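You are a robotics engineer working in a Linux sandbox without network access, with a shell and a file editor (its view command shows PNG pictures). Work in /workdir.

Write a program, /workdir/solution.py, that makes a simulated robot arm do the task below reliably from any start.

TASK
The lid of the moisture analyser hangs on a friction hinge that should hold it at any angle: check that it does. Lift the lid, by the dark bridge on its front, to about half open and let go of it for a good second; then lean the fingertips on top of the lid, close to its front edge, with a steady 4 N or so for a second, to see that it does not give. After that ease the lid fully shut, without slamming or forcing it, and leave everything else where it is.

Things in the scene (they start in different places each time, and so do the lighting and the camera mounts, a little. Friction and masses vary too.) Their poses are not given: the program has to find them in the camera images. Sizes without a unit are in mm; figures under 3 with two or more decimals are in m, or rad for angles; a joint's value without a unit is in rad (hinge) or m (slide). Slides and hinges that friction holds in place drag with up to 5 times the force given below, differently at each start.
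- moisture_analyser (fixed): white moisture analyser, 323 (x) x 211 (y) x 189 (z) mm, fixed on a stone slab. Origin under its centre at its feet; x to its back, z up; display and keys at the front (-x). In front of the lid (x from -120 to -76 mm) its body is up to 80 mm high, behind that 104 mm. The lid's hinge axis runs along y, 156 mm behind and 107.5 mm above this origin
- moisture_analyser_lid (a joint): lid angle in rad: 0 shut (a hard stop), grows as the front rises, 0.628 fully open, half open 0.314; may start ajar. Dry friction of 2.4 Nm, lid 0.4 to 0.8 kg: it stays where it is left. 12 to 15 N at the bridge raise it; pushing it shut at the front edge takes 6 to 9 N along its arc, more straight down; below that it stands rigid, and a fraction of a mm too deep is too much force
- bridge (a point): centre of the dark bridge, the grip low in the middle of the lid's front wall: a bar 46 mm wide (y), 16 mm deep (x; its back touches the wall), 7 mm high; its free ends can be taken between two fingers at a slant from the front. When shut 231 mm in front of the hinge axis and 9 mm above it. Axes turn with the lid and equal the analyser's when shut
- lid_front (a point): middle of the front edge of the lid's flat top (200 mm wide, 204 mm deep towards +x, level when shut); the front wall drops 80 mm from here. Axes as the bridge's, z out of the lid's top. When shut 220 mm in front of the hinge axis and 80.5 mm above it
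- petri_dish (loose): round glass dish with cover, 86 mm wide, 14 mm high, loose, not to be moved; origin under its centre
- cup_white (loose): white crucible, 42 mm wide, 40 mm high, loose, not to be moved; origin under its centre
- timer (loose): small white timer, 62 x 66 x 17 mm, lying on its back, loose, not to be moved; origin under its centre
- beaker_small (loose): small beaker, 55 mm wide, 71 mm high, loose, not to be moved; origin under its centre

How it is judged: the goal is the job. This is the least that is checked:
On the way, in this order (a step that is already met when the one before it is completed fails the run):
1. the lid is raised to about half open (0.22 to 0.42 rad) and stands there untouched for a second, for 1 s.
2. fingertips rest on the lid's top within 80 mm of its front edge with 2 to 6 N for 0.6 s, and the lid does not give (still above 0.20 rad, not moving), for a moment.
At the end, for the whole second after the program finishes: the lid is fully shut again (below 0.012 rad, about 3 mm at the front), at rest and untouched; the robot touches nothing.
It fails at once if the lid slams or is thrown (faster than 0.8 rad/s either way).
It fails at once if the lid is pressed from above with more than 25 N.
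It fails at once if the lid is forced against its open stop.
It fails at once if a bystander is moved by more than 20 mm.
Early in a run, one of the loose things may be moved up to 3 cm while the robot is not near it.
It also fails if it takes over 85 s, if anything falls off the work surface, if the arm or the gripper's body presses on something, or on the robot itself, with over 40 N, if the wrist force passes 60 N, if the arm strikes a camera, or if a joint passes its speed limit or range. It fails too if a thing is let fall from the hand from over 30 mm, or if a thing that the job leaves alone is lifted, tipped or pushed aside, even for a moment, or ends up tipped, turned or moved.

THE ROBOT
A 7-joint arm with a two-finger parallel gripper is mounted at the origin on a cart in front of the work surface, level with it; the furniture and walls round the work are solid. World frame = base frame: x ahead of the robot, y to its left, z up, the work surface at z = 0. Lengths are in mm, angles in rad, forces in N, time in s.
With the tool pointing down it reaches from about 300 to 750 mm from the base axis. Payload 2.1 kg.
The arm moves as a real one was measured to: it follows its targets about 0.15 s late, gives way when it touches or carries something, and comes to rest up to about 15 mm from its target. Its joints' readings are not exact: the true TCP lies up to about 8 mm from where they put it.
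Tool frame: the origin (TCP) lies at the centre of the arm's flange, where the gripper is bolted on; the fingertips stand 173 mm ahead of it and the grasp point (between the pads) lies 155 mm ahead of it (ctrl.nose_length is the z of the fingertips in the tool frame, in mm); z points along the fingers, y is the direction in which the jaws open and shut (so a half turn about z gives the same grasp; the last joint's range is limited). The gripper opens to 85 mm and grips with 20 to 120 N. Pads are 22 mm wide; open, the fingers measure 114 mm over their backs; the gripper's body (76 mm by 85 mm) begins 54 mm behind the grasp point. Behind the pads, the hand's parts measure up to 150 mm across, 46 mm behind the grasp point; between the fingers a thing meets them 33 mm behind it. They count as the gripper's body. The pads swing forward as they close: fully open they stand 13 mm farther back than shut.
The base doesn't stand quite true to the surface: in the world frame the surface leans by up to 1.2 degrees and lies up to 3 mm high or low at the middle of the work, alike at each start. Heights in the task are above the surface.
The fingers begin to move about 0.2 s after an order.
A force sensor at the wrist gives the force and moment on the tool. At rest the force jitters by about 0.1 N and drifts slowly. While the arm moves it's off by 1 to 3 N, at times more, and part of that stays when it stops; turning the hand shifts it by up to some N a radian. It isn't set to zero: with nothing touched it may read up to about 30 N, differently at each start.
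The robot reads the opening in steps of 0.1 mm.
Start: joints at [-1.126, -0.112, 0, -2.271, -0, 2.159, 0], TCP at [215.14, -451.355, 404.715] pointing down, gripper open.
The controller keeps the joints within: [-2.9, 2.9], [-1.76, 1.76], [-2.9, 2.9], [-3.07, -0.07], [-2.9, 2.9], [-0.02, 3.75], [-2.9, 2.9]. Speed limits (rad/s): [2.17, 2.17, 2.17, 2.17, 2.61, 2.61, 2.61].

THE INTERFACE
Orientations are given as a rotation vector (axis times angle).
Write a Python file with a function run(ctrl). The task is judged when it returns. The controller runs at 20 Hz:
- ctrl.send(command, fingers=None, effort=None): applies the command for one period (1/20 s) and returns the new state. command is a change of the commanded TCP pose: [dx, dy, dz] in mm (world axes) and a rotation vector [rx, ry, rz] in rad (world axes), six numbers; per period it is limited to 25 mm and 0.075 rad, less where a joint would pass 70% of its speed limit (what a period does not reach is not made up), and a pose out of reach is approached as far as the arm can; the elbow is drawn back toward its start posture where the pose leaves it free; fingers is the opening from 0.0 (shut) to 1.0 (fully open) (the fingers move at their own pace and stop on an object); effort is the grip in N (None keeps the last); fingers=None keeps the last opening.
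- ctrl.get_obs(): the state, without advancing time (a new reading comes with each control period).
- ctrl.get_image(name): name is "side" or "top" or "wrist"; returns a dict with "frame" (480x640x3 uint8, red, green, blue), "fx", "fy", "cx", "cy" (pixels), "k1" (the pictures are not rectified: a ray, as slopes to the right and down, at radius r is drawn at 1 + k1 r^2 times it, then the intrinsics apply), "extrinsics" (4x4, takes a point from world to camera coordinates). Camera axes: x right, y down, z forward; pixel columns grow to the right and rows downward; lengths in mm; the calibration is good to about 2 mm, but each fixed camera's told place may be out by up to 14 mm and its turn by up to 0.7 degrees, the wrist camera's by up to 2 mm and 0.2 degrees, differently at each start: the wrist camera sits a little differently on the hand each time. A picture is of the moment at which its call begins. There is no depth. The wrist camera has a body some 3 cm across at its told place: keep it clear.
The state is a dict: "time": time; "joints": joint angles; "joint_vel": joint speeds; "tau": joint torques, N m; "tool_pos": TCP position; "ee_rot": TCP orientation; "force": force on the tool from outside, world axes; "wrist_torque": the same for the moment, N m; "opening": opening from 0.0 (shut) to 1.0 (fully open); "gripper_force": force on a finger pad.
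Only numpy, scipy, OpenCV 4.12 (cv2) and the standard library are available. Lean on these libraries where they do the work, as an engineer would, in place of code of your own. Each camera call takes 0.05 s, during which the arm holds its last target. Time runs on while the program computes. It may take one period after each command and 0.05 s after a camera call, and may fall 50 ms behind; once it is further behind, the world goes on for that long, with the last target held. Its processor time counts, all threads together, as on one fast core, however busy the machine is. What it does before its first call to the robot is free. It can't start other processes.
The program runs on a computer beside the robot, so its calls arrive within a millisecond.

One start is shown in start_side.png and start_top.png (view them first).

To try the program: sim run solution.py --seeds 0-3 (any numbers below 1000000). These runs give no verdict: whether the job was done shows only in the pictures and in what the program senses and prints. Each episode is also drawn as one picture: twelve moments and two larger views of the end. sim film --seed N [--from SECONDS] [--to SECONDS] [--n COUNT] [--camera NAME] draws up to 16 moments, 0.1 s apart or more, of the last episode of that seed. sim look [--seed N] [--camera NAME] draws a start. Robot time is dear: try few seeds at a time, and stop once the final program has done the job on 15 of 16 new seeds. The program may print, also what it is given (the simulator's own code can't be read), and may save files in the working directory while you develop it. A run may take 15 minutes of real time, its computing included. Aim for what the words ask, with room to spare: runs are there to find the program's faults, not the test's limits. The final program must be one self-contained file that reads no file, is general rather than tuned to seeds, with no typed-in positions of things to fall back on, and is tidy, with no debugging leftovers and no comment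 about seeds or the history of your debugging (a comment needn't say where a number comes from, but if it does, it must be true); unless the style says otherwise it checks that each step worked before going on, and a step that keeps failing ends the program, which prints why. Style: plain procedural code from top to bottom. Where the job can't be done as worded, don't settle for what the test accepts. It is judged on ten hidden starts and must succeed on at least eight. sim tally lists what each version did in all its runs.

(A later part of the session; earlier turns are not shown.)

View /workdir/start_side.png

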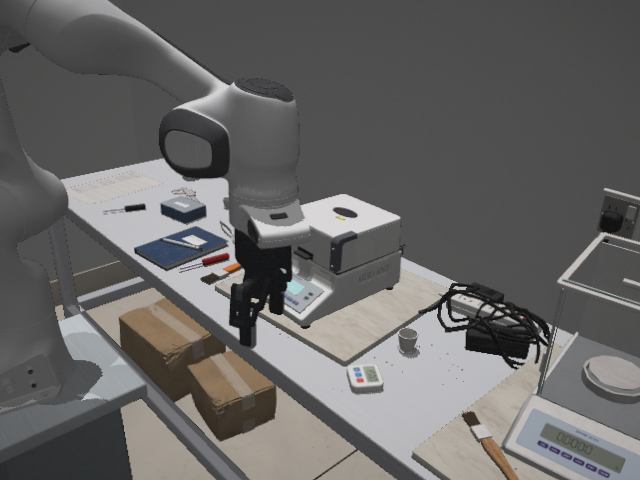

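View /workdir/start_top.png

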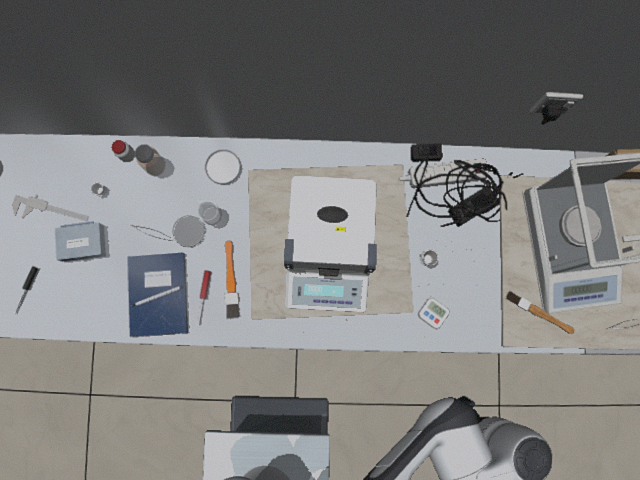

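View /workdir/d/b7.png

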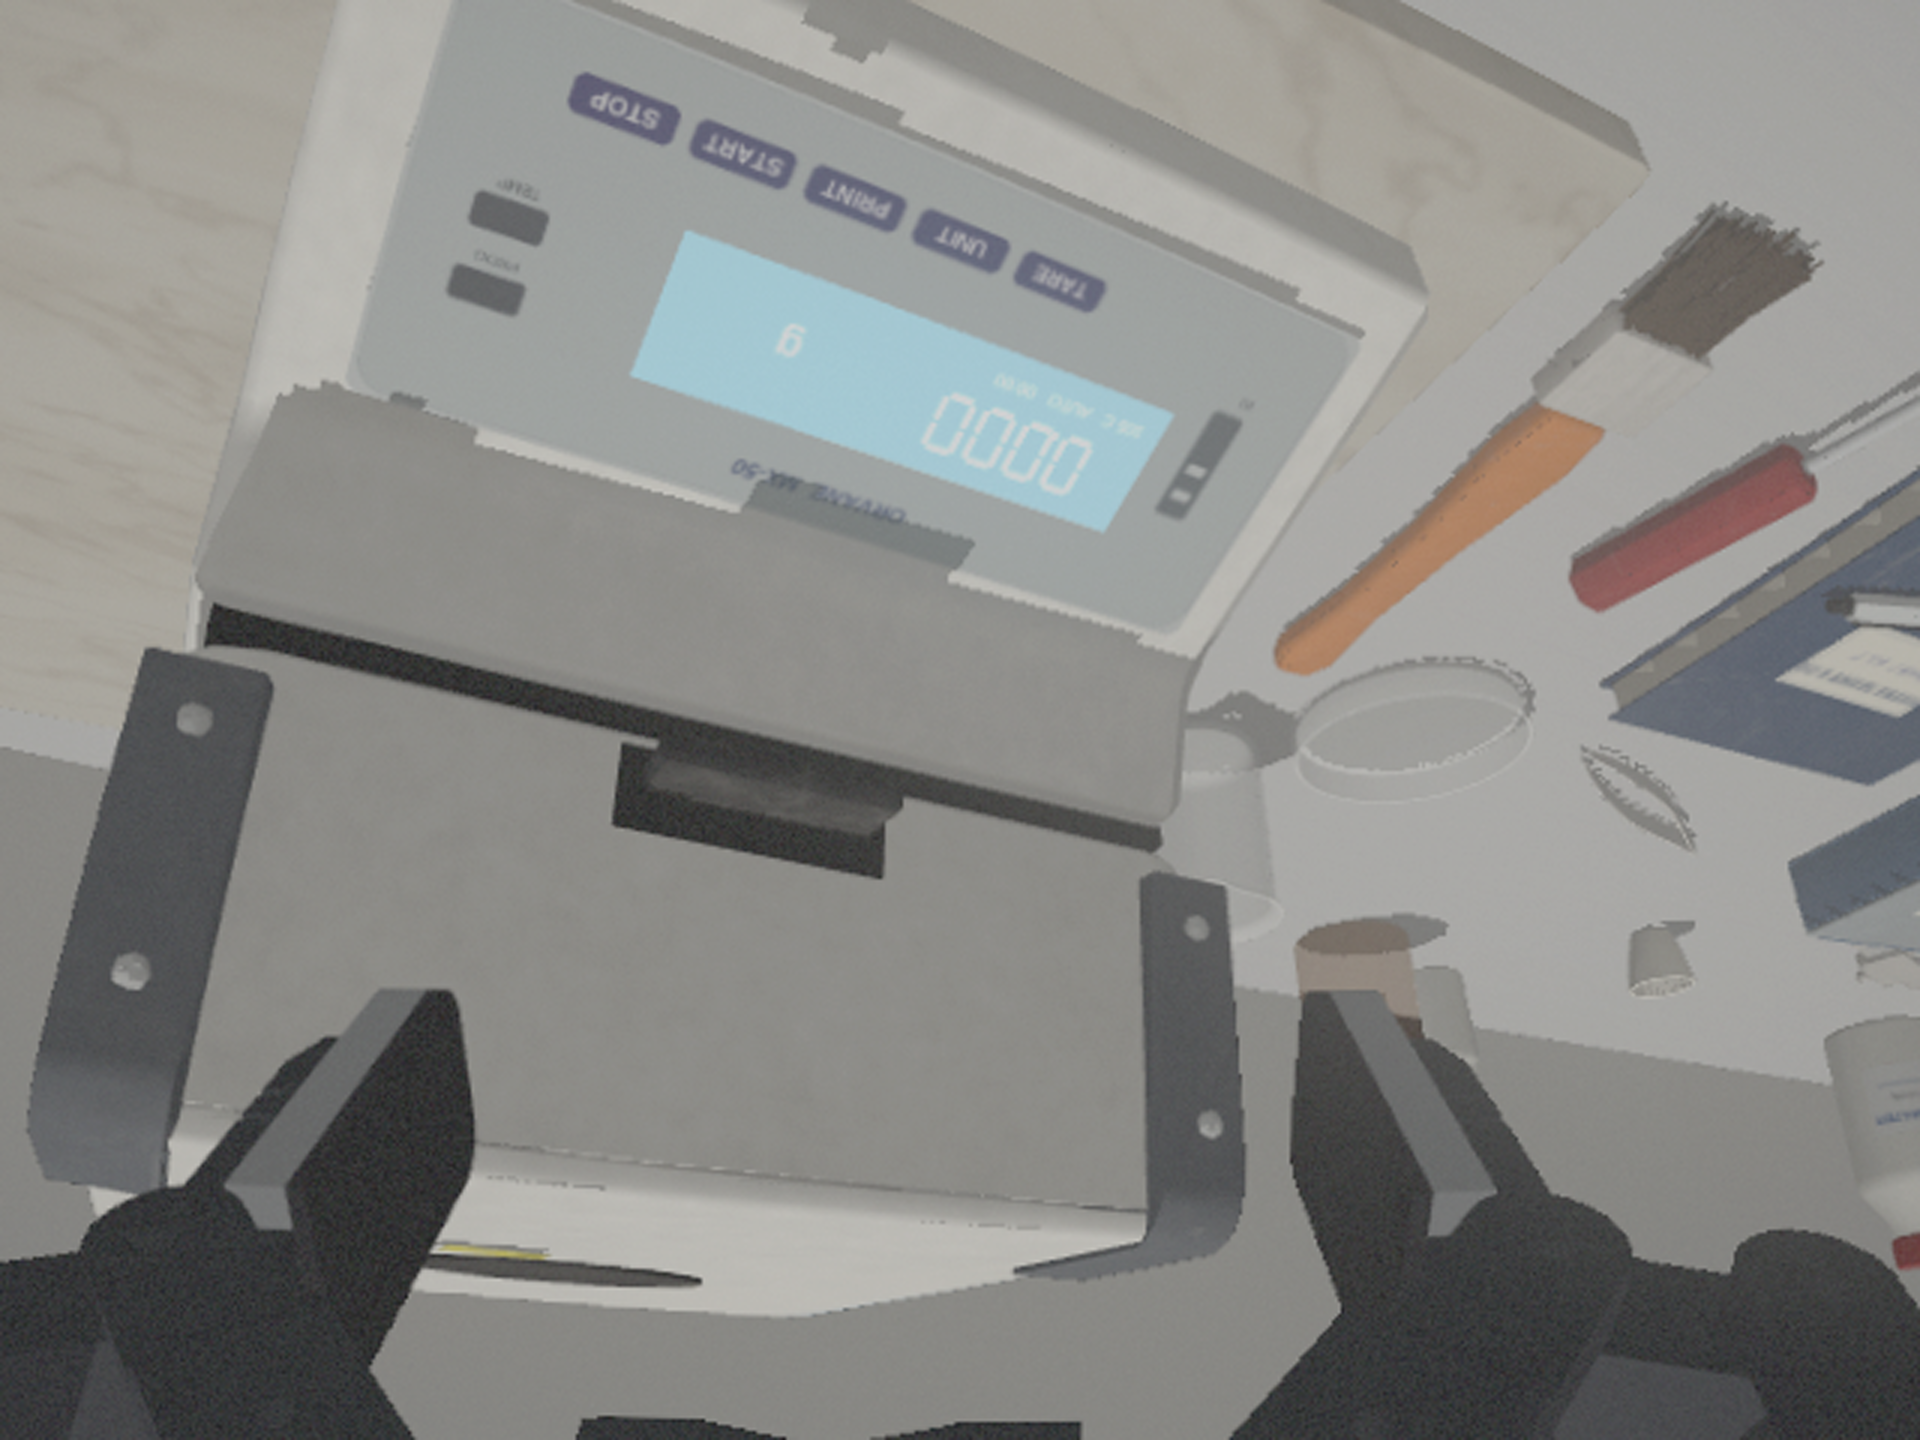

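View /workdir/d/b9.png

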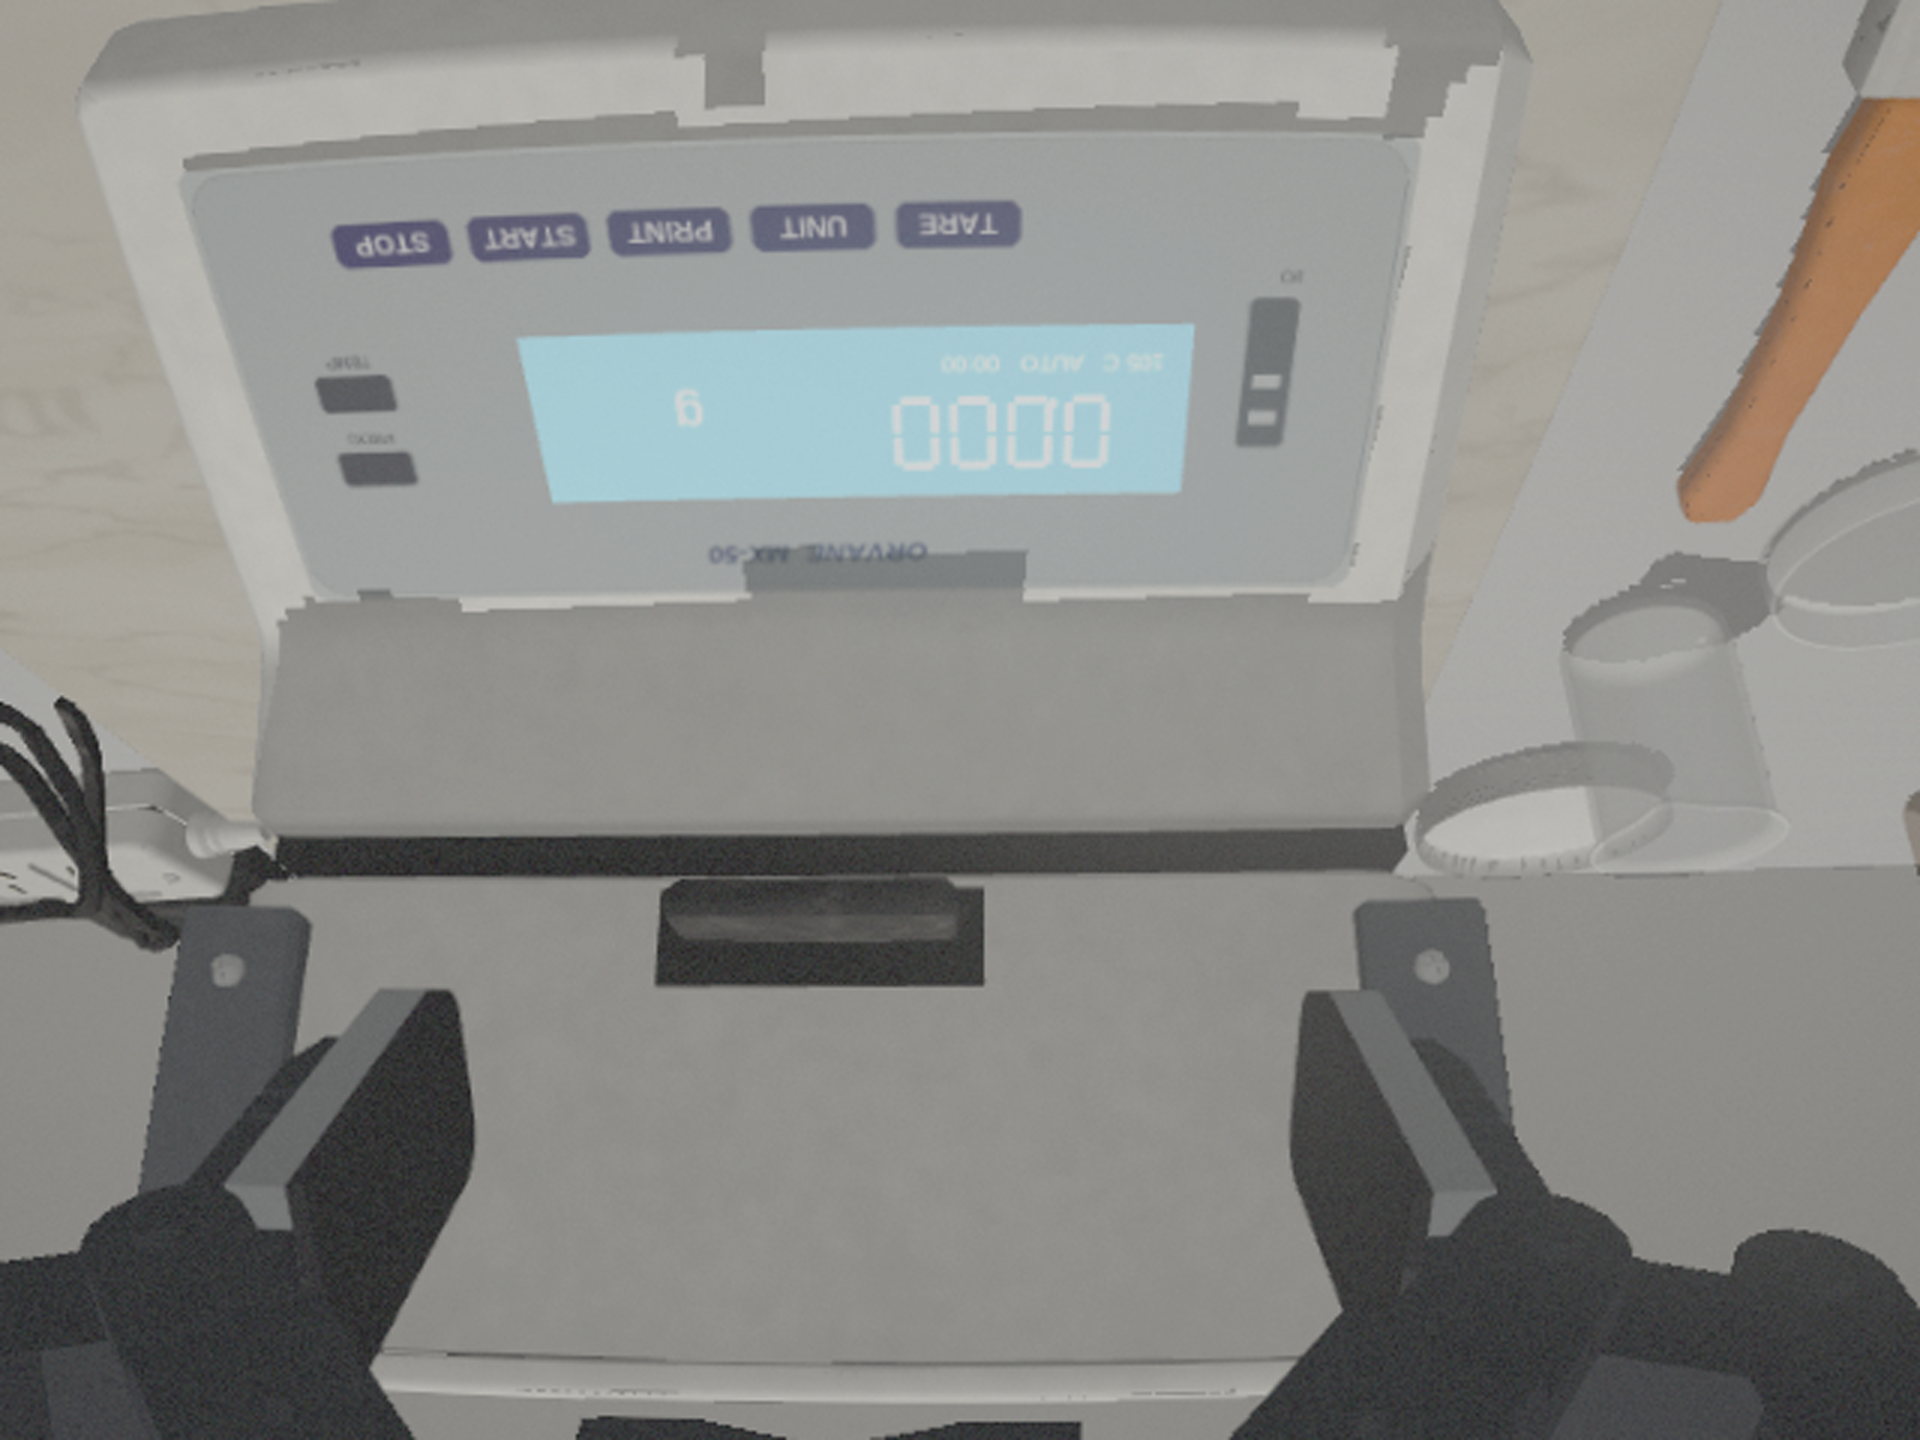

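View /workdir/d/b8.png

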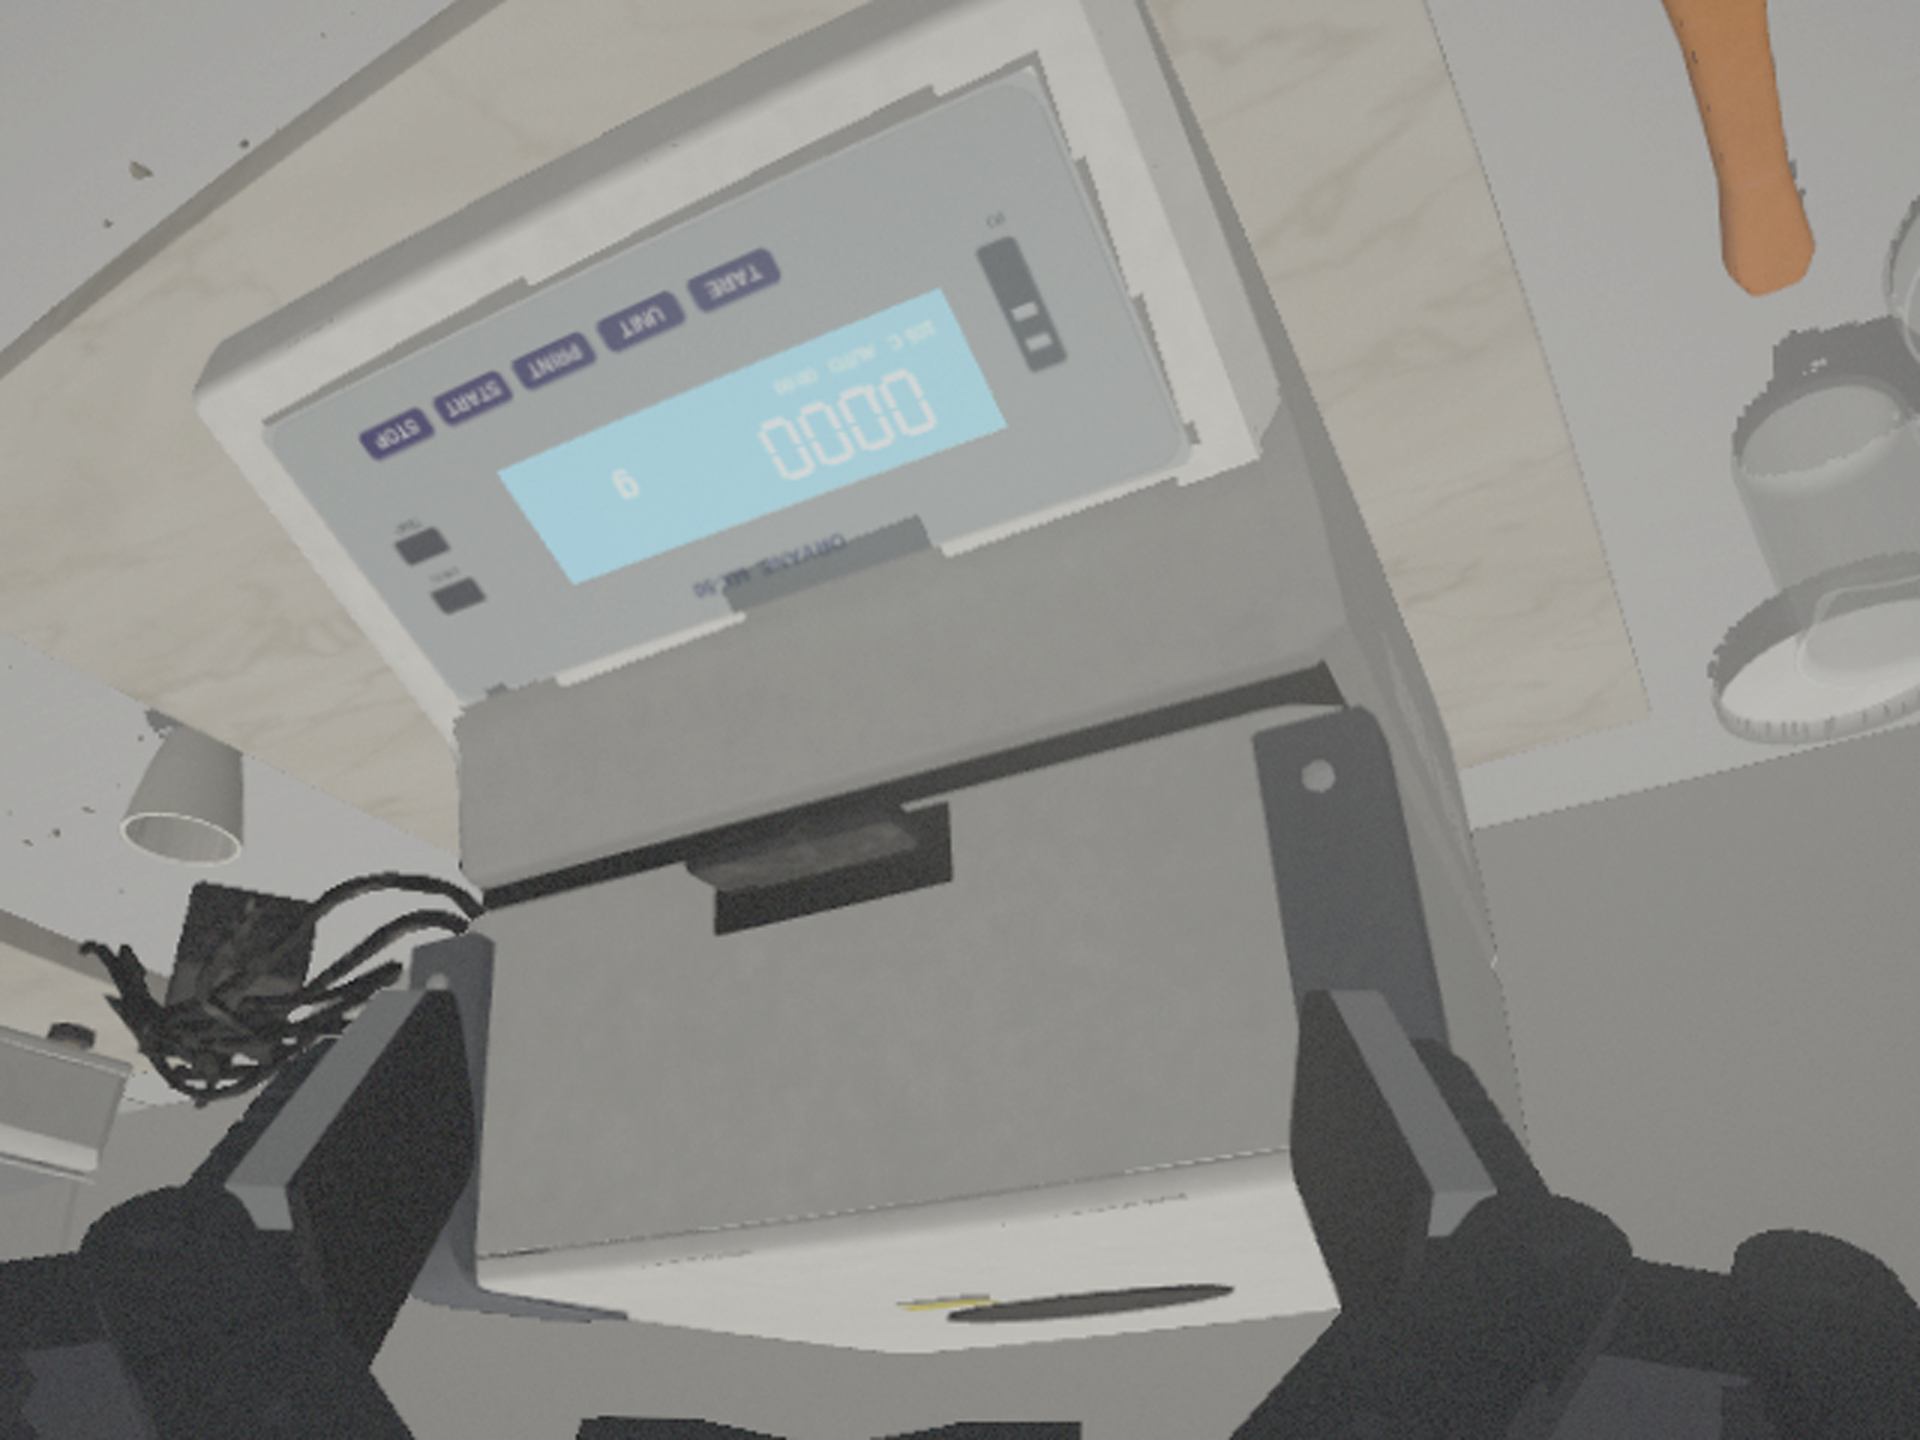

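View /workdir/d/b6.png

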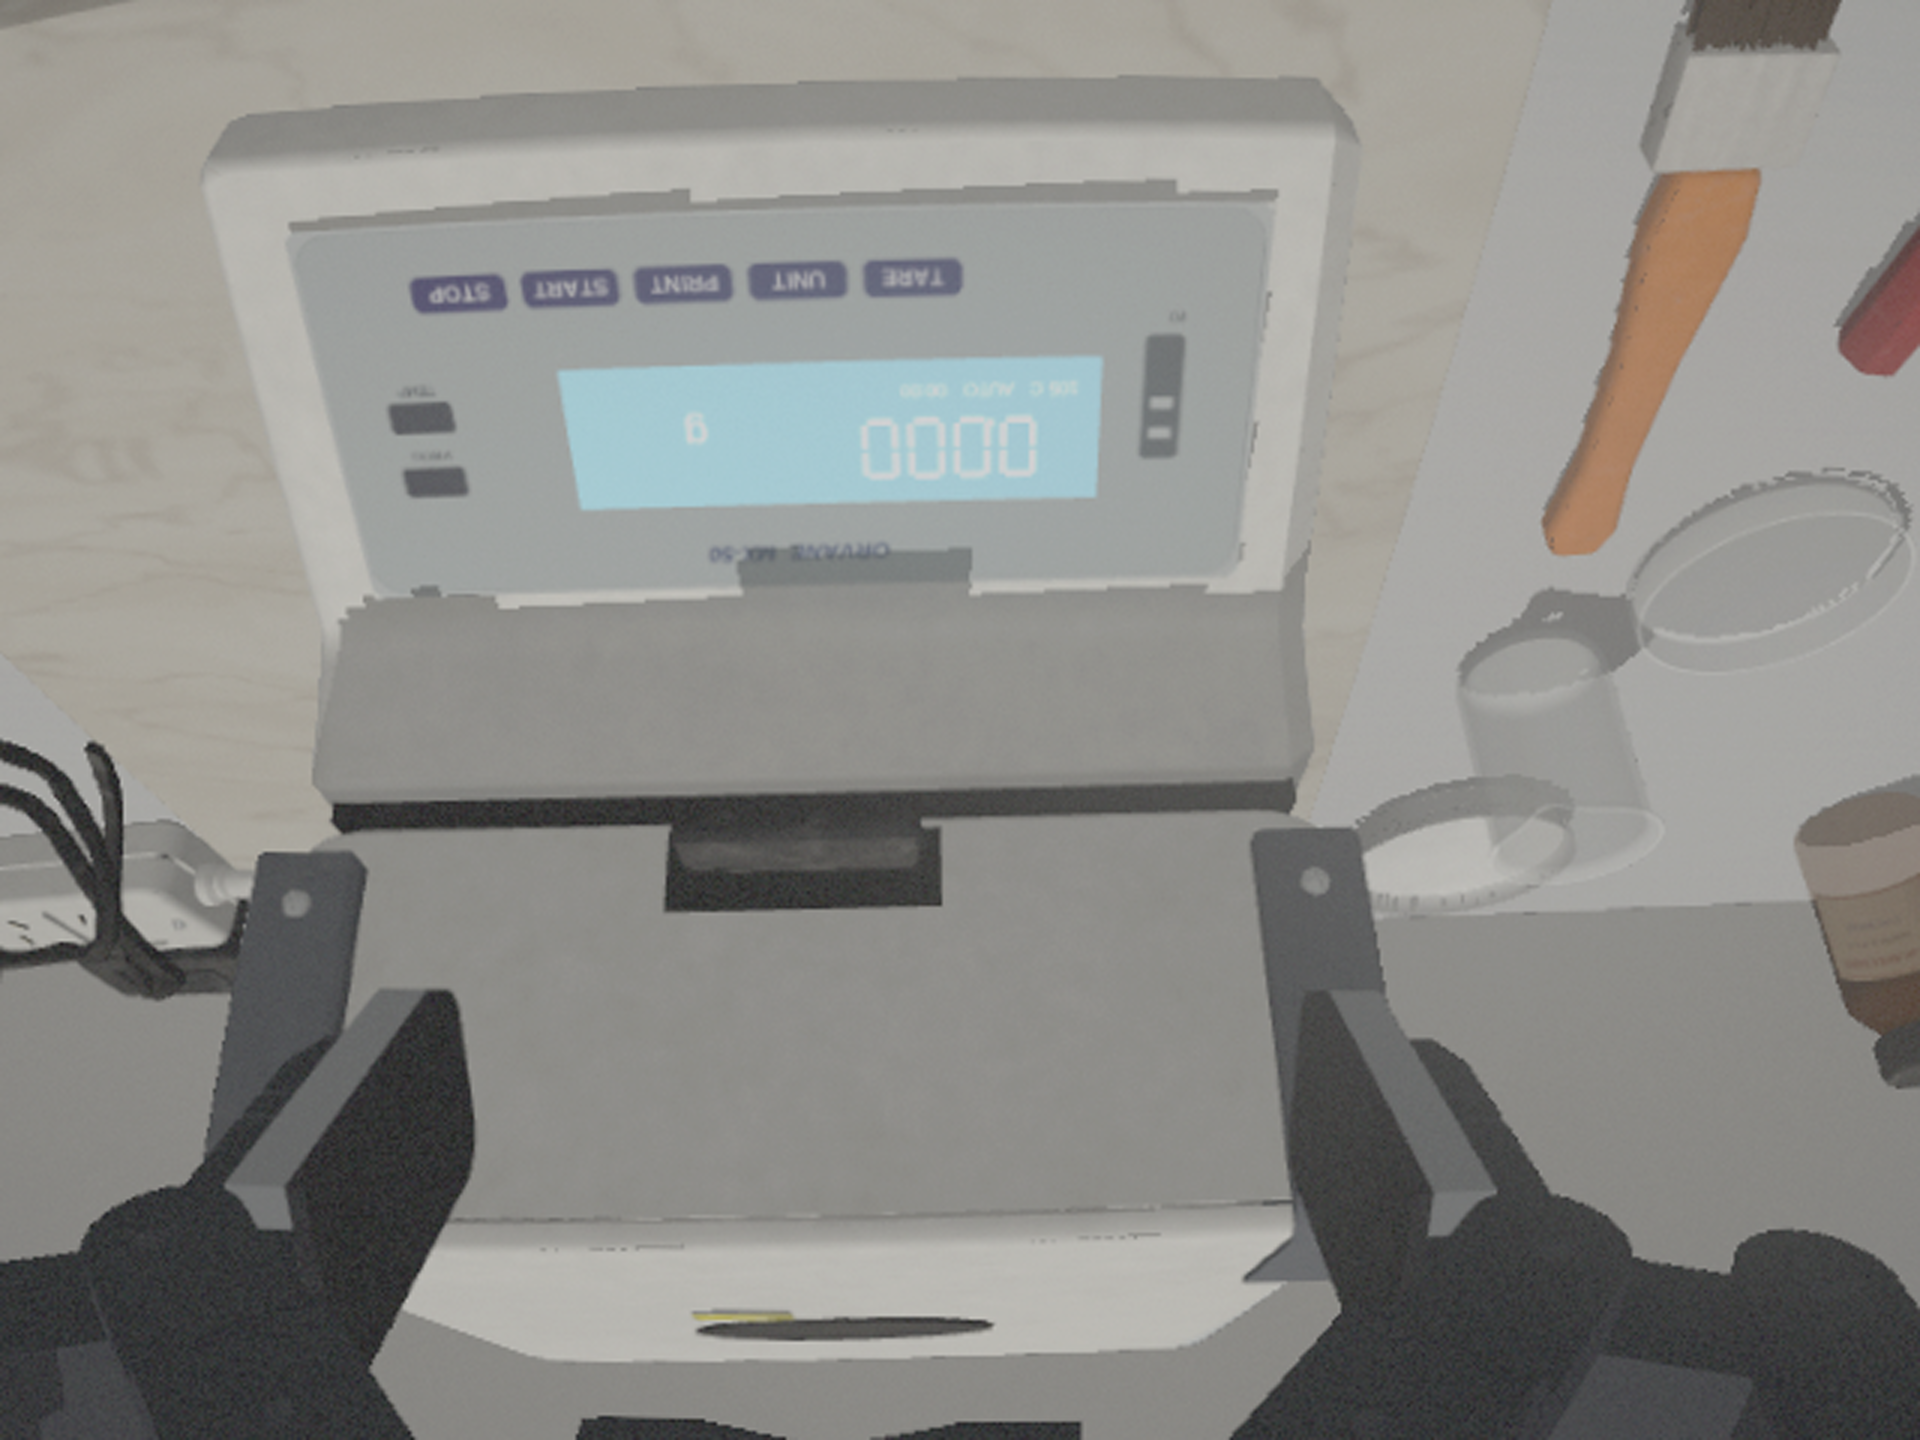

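```bash
cd /workdir; cat > tri.py <<'E'
import numpy as np, pickle, cv2
from scipy.optimize import least_squares
from scipy.spatial.transform import Rotation as Ro
np.set_printoptions(suppress=True,precision=1,linewidth=150)
D=pickle.load(open('d/probe1.pkl','rb'))
O={
'dfm':{2:(710,365),4:(717,423),7:(686,230),9:(517,338),8:(498,472),6:(558,371)},
'dfp':{2:(1029,373),4:(1082,421),7:(1174,414),9:(1195,323),8:(941,288),6:(1103,356)},
'dbm':{2:(707,452),4:(720,528),7:(631,376),9:(553,503),8:(574,585),6:(581,510)},
'dbp':{2:(1029,461),4:(1081,525),7:(1105,533),9:(1181,492),8:(1007,426),6:(1097,497)},
'stop':{2:(663,320),4:(658,368),7:(624,108),9:(392,244),8:(396,435),6:(459,293)},
'tare':{2:(920,326),4:(956,365),7:(1060,282),9:(958,224),8:(734,280),6:(913,277)},
'k1':{2:(622,390),4:(619,456),7:(509,218),9:(356,394),8:(422,546),6:(421,418)},
'k2':{2:(620,431),4:(621,504),7:(486,290),9:(378,469),8:(458,596),6:(436,482)},
'io':{2:(1065,402),4:(1124,452),7:(1199,465),9:(1268,372),8:(1021,304),6:(1162,396)},
'ptm':{2:(733,617),4:(760,782),7:(612,825),9:(655,986),8:(715,936),6:(665,912)},
'ptp':{2:(926,620),4:(969,782),7:(883,879),9:(984,986),8:(952,880),6:(942,905)},
'pbm':{7:(622,743),4:(765,742)},
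'pbp':{4:(968,741),9:(984,888),8:(948,802),6:(940,827)},
'slm':{2:(473,591),4:(481,765),7:(194,719),9:(227,970),6:(295,903),8:(436,982)},
'slp':{2:(1184,607),4:(1251,762),7:(1197,927),9:(1432,966),8:(1318,775),6:(1315,881)},
'sum':{2:(424,631),4:(435,877),7:(130,971)},
'sup':{2:(1214,649),4:(1280,874),7:(1210,1124)},
'oval':{2:(816,1125),4:(874,1266),8:(1090,1303),6:(845,1328)},
'ovm':{2:(675,1124),4:(740,1266),6:(696,1330)},
'ovp':{2:(958,1128),4:(1008,1266),6:(994,1325)},
'stick':{2:(731,1014),4:(787,1198),6:(742,1316),8:(946,1304)},
'gbim':{2:(456,897),4:(506,1122)},
'gbip':{2:(1170,909),4:(1221,1120),7:(1014,1272),6:(1243,1280)},
'glom':{2:(455,585),4:(455,741),7:(145,648),9:(185,906),6:(259,853)},
'glop':{2:(1204,600),4:(1281,737),7:(1226,884),9:(1482,898),6:(1357,828)},
'glim':{2:(521,588),4:(533,743),7:(273,678),9:(312,914),6:(367,860)},
'glip':{2:(1141,600),4:(1203,738),7:(1141,876),9:(1354,904),8:(1252,735),6:(1251,833)},
'brm':{2:(747,550),4:(771,704),9:(668,882)},
'brp':{2:(915,552),4:(955,704),9:(950,878)},
'btm':{4:(772,754),9:(684,940),6:(682,870),8:(716,890),2:(747,601)},
'btp':{4:(957,754),9:(957,940),6:(918,866),8:(915,847),7:(872,834),2:(915,604)},
}
V=[2,4,6,7,8,9]; N=list(O)
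def proj(im,X,d):
    E=im['extrinsics']; c=Ro.from_rotvec(d[:3]).apply(E[:3,:3]@X+E[:3,3])+d[3:]
    n=c[:2]/c[2]; n=n*(1+im['k1']*n@n); return n*[im['fx'],im['fy']]+[im['cx'],im['cy']]
def f(x):
    P=x[:3*len(N)].reshape(-1,3); d=x[3*len(N):].reshape(-1,6); r=[]
    for n,X in zip(N,P):
        for v,uv in O[n].items(): r+=list((proj(D[v],X,d[V.index(v)])-(np.array(uv)-1)/3)/0.4)
    return np.r_[r,(d/[.003,.003,.003,1,1,1]).ravel()]
s=least_squares(f,np.r_[np.tile([560,-75,130.],len(N)),np.zeros(36)],loss='soft_l1',x_scale='jac')
P=dict(zip(N,s.x[:3*len(N)].reshape(-1,3))); print(np.std(s.fun)); print(s.x[3*len(N):].reshape(-1,6)*[1e3,1e3,1e3,1,1,1])
y=sum(P[k+'p']-P[k+'m'] for k in ['df','db','pt','sl','su','glo']); y/=np.linalg.norm(y); print(y*1000)
x=np.cross(y,[0,0,1]); x/=np.linalg.norm(x); R=np.c_[x,y,np.cross(x,y)]
o=(P['ptm']+P['ptp'])/2; print(o)
for n in N: print(n,R.T@(P[n]-o))
pickle.dump((P,R,o),open('d/tri.pkl','wb'))
E
python3 tri.py
```

```text
7.119629170031611
[[-11.2   1.4  -4.6  -1.2   4.4   3.5]
 [  4.2  -3.5  -1.3   1.    8.    3.4]
 [ -8.1   0.7   1.5   0.2   0.4  -1. ]
 [  2.7  -8.3   2.   -1.6  -0.1  -0.3]
 [-34.5  -2.4  -0.7  -3.7  -9.3  -4.5]
 [ -8.2  11.8   5.4   2.6   0.1  -1.7]]
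[ 15.  999.8 -11.8]
[568.8 -96.1 157.5]
dfm [-59.7 -40.8 -78.9]
dfp [-59.7  56.5 -79.1]
dbm [-34.5 -40.7 -67.4]
dbp [-34.5  56.7 -67.4]
stop [-72.8 -56.4 -85.7]
tare [-72.8  23.  -85.8]
k1 [-51.9 -67.8 -76.2]
k2 [-40.  -67.7 -70.9]
io [-51.9  67.9 -76.6]
ptm [  0.2 -25.8  -0.1]
ptp [-0.2 25.8  0.1]
pbm [ -1.  -26.  -15.4]
pbp [ -0.4  25.8 -15.8]
slm [ -5.5 -94.5  -0.6]
slp [-5.6 94.4 -0.2]
sum [ -5.  -94.7  39.8]
sup [-4.5 94.7 39.6]
oval [ 74.9 -24.2 359. ]
ovm [117.1 -35.5  59.7]
ovp [116.6  36.1  60. ]
stick [ 84.8 -20.2  60.5]
gbim [  -4.6 -196.9  298.4]
gbip [54.2 84.9 61. ]
glom [  -4.8 -104.3  -11.1]
glop [ -4.9 104.1 -11.3]
glim [ -4.1 -84.1 -10.5]
glip [ -4.   84.1 -11. ]
brm [-15.5 -22.3 -11.8]
brp [-15.7  21.9 -12. ]
btm [ -3.8 -22.3  -6.6]
btp [-4.2 21.5 -6.1]
```

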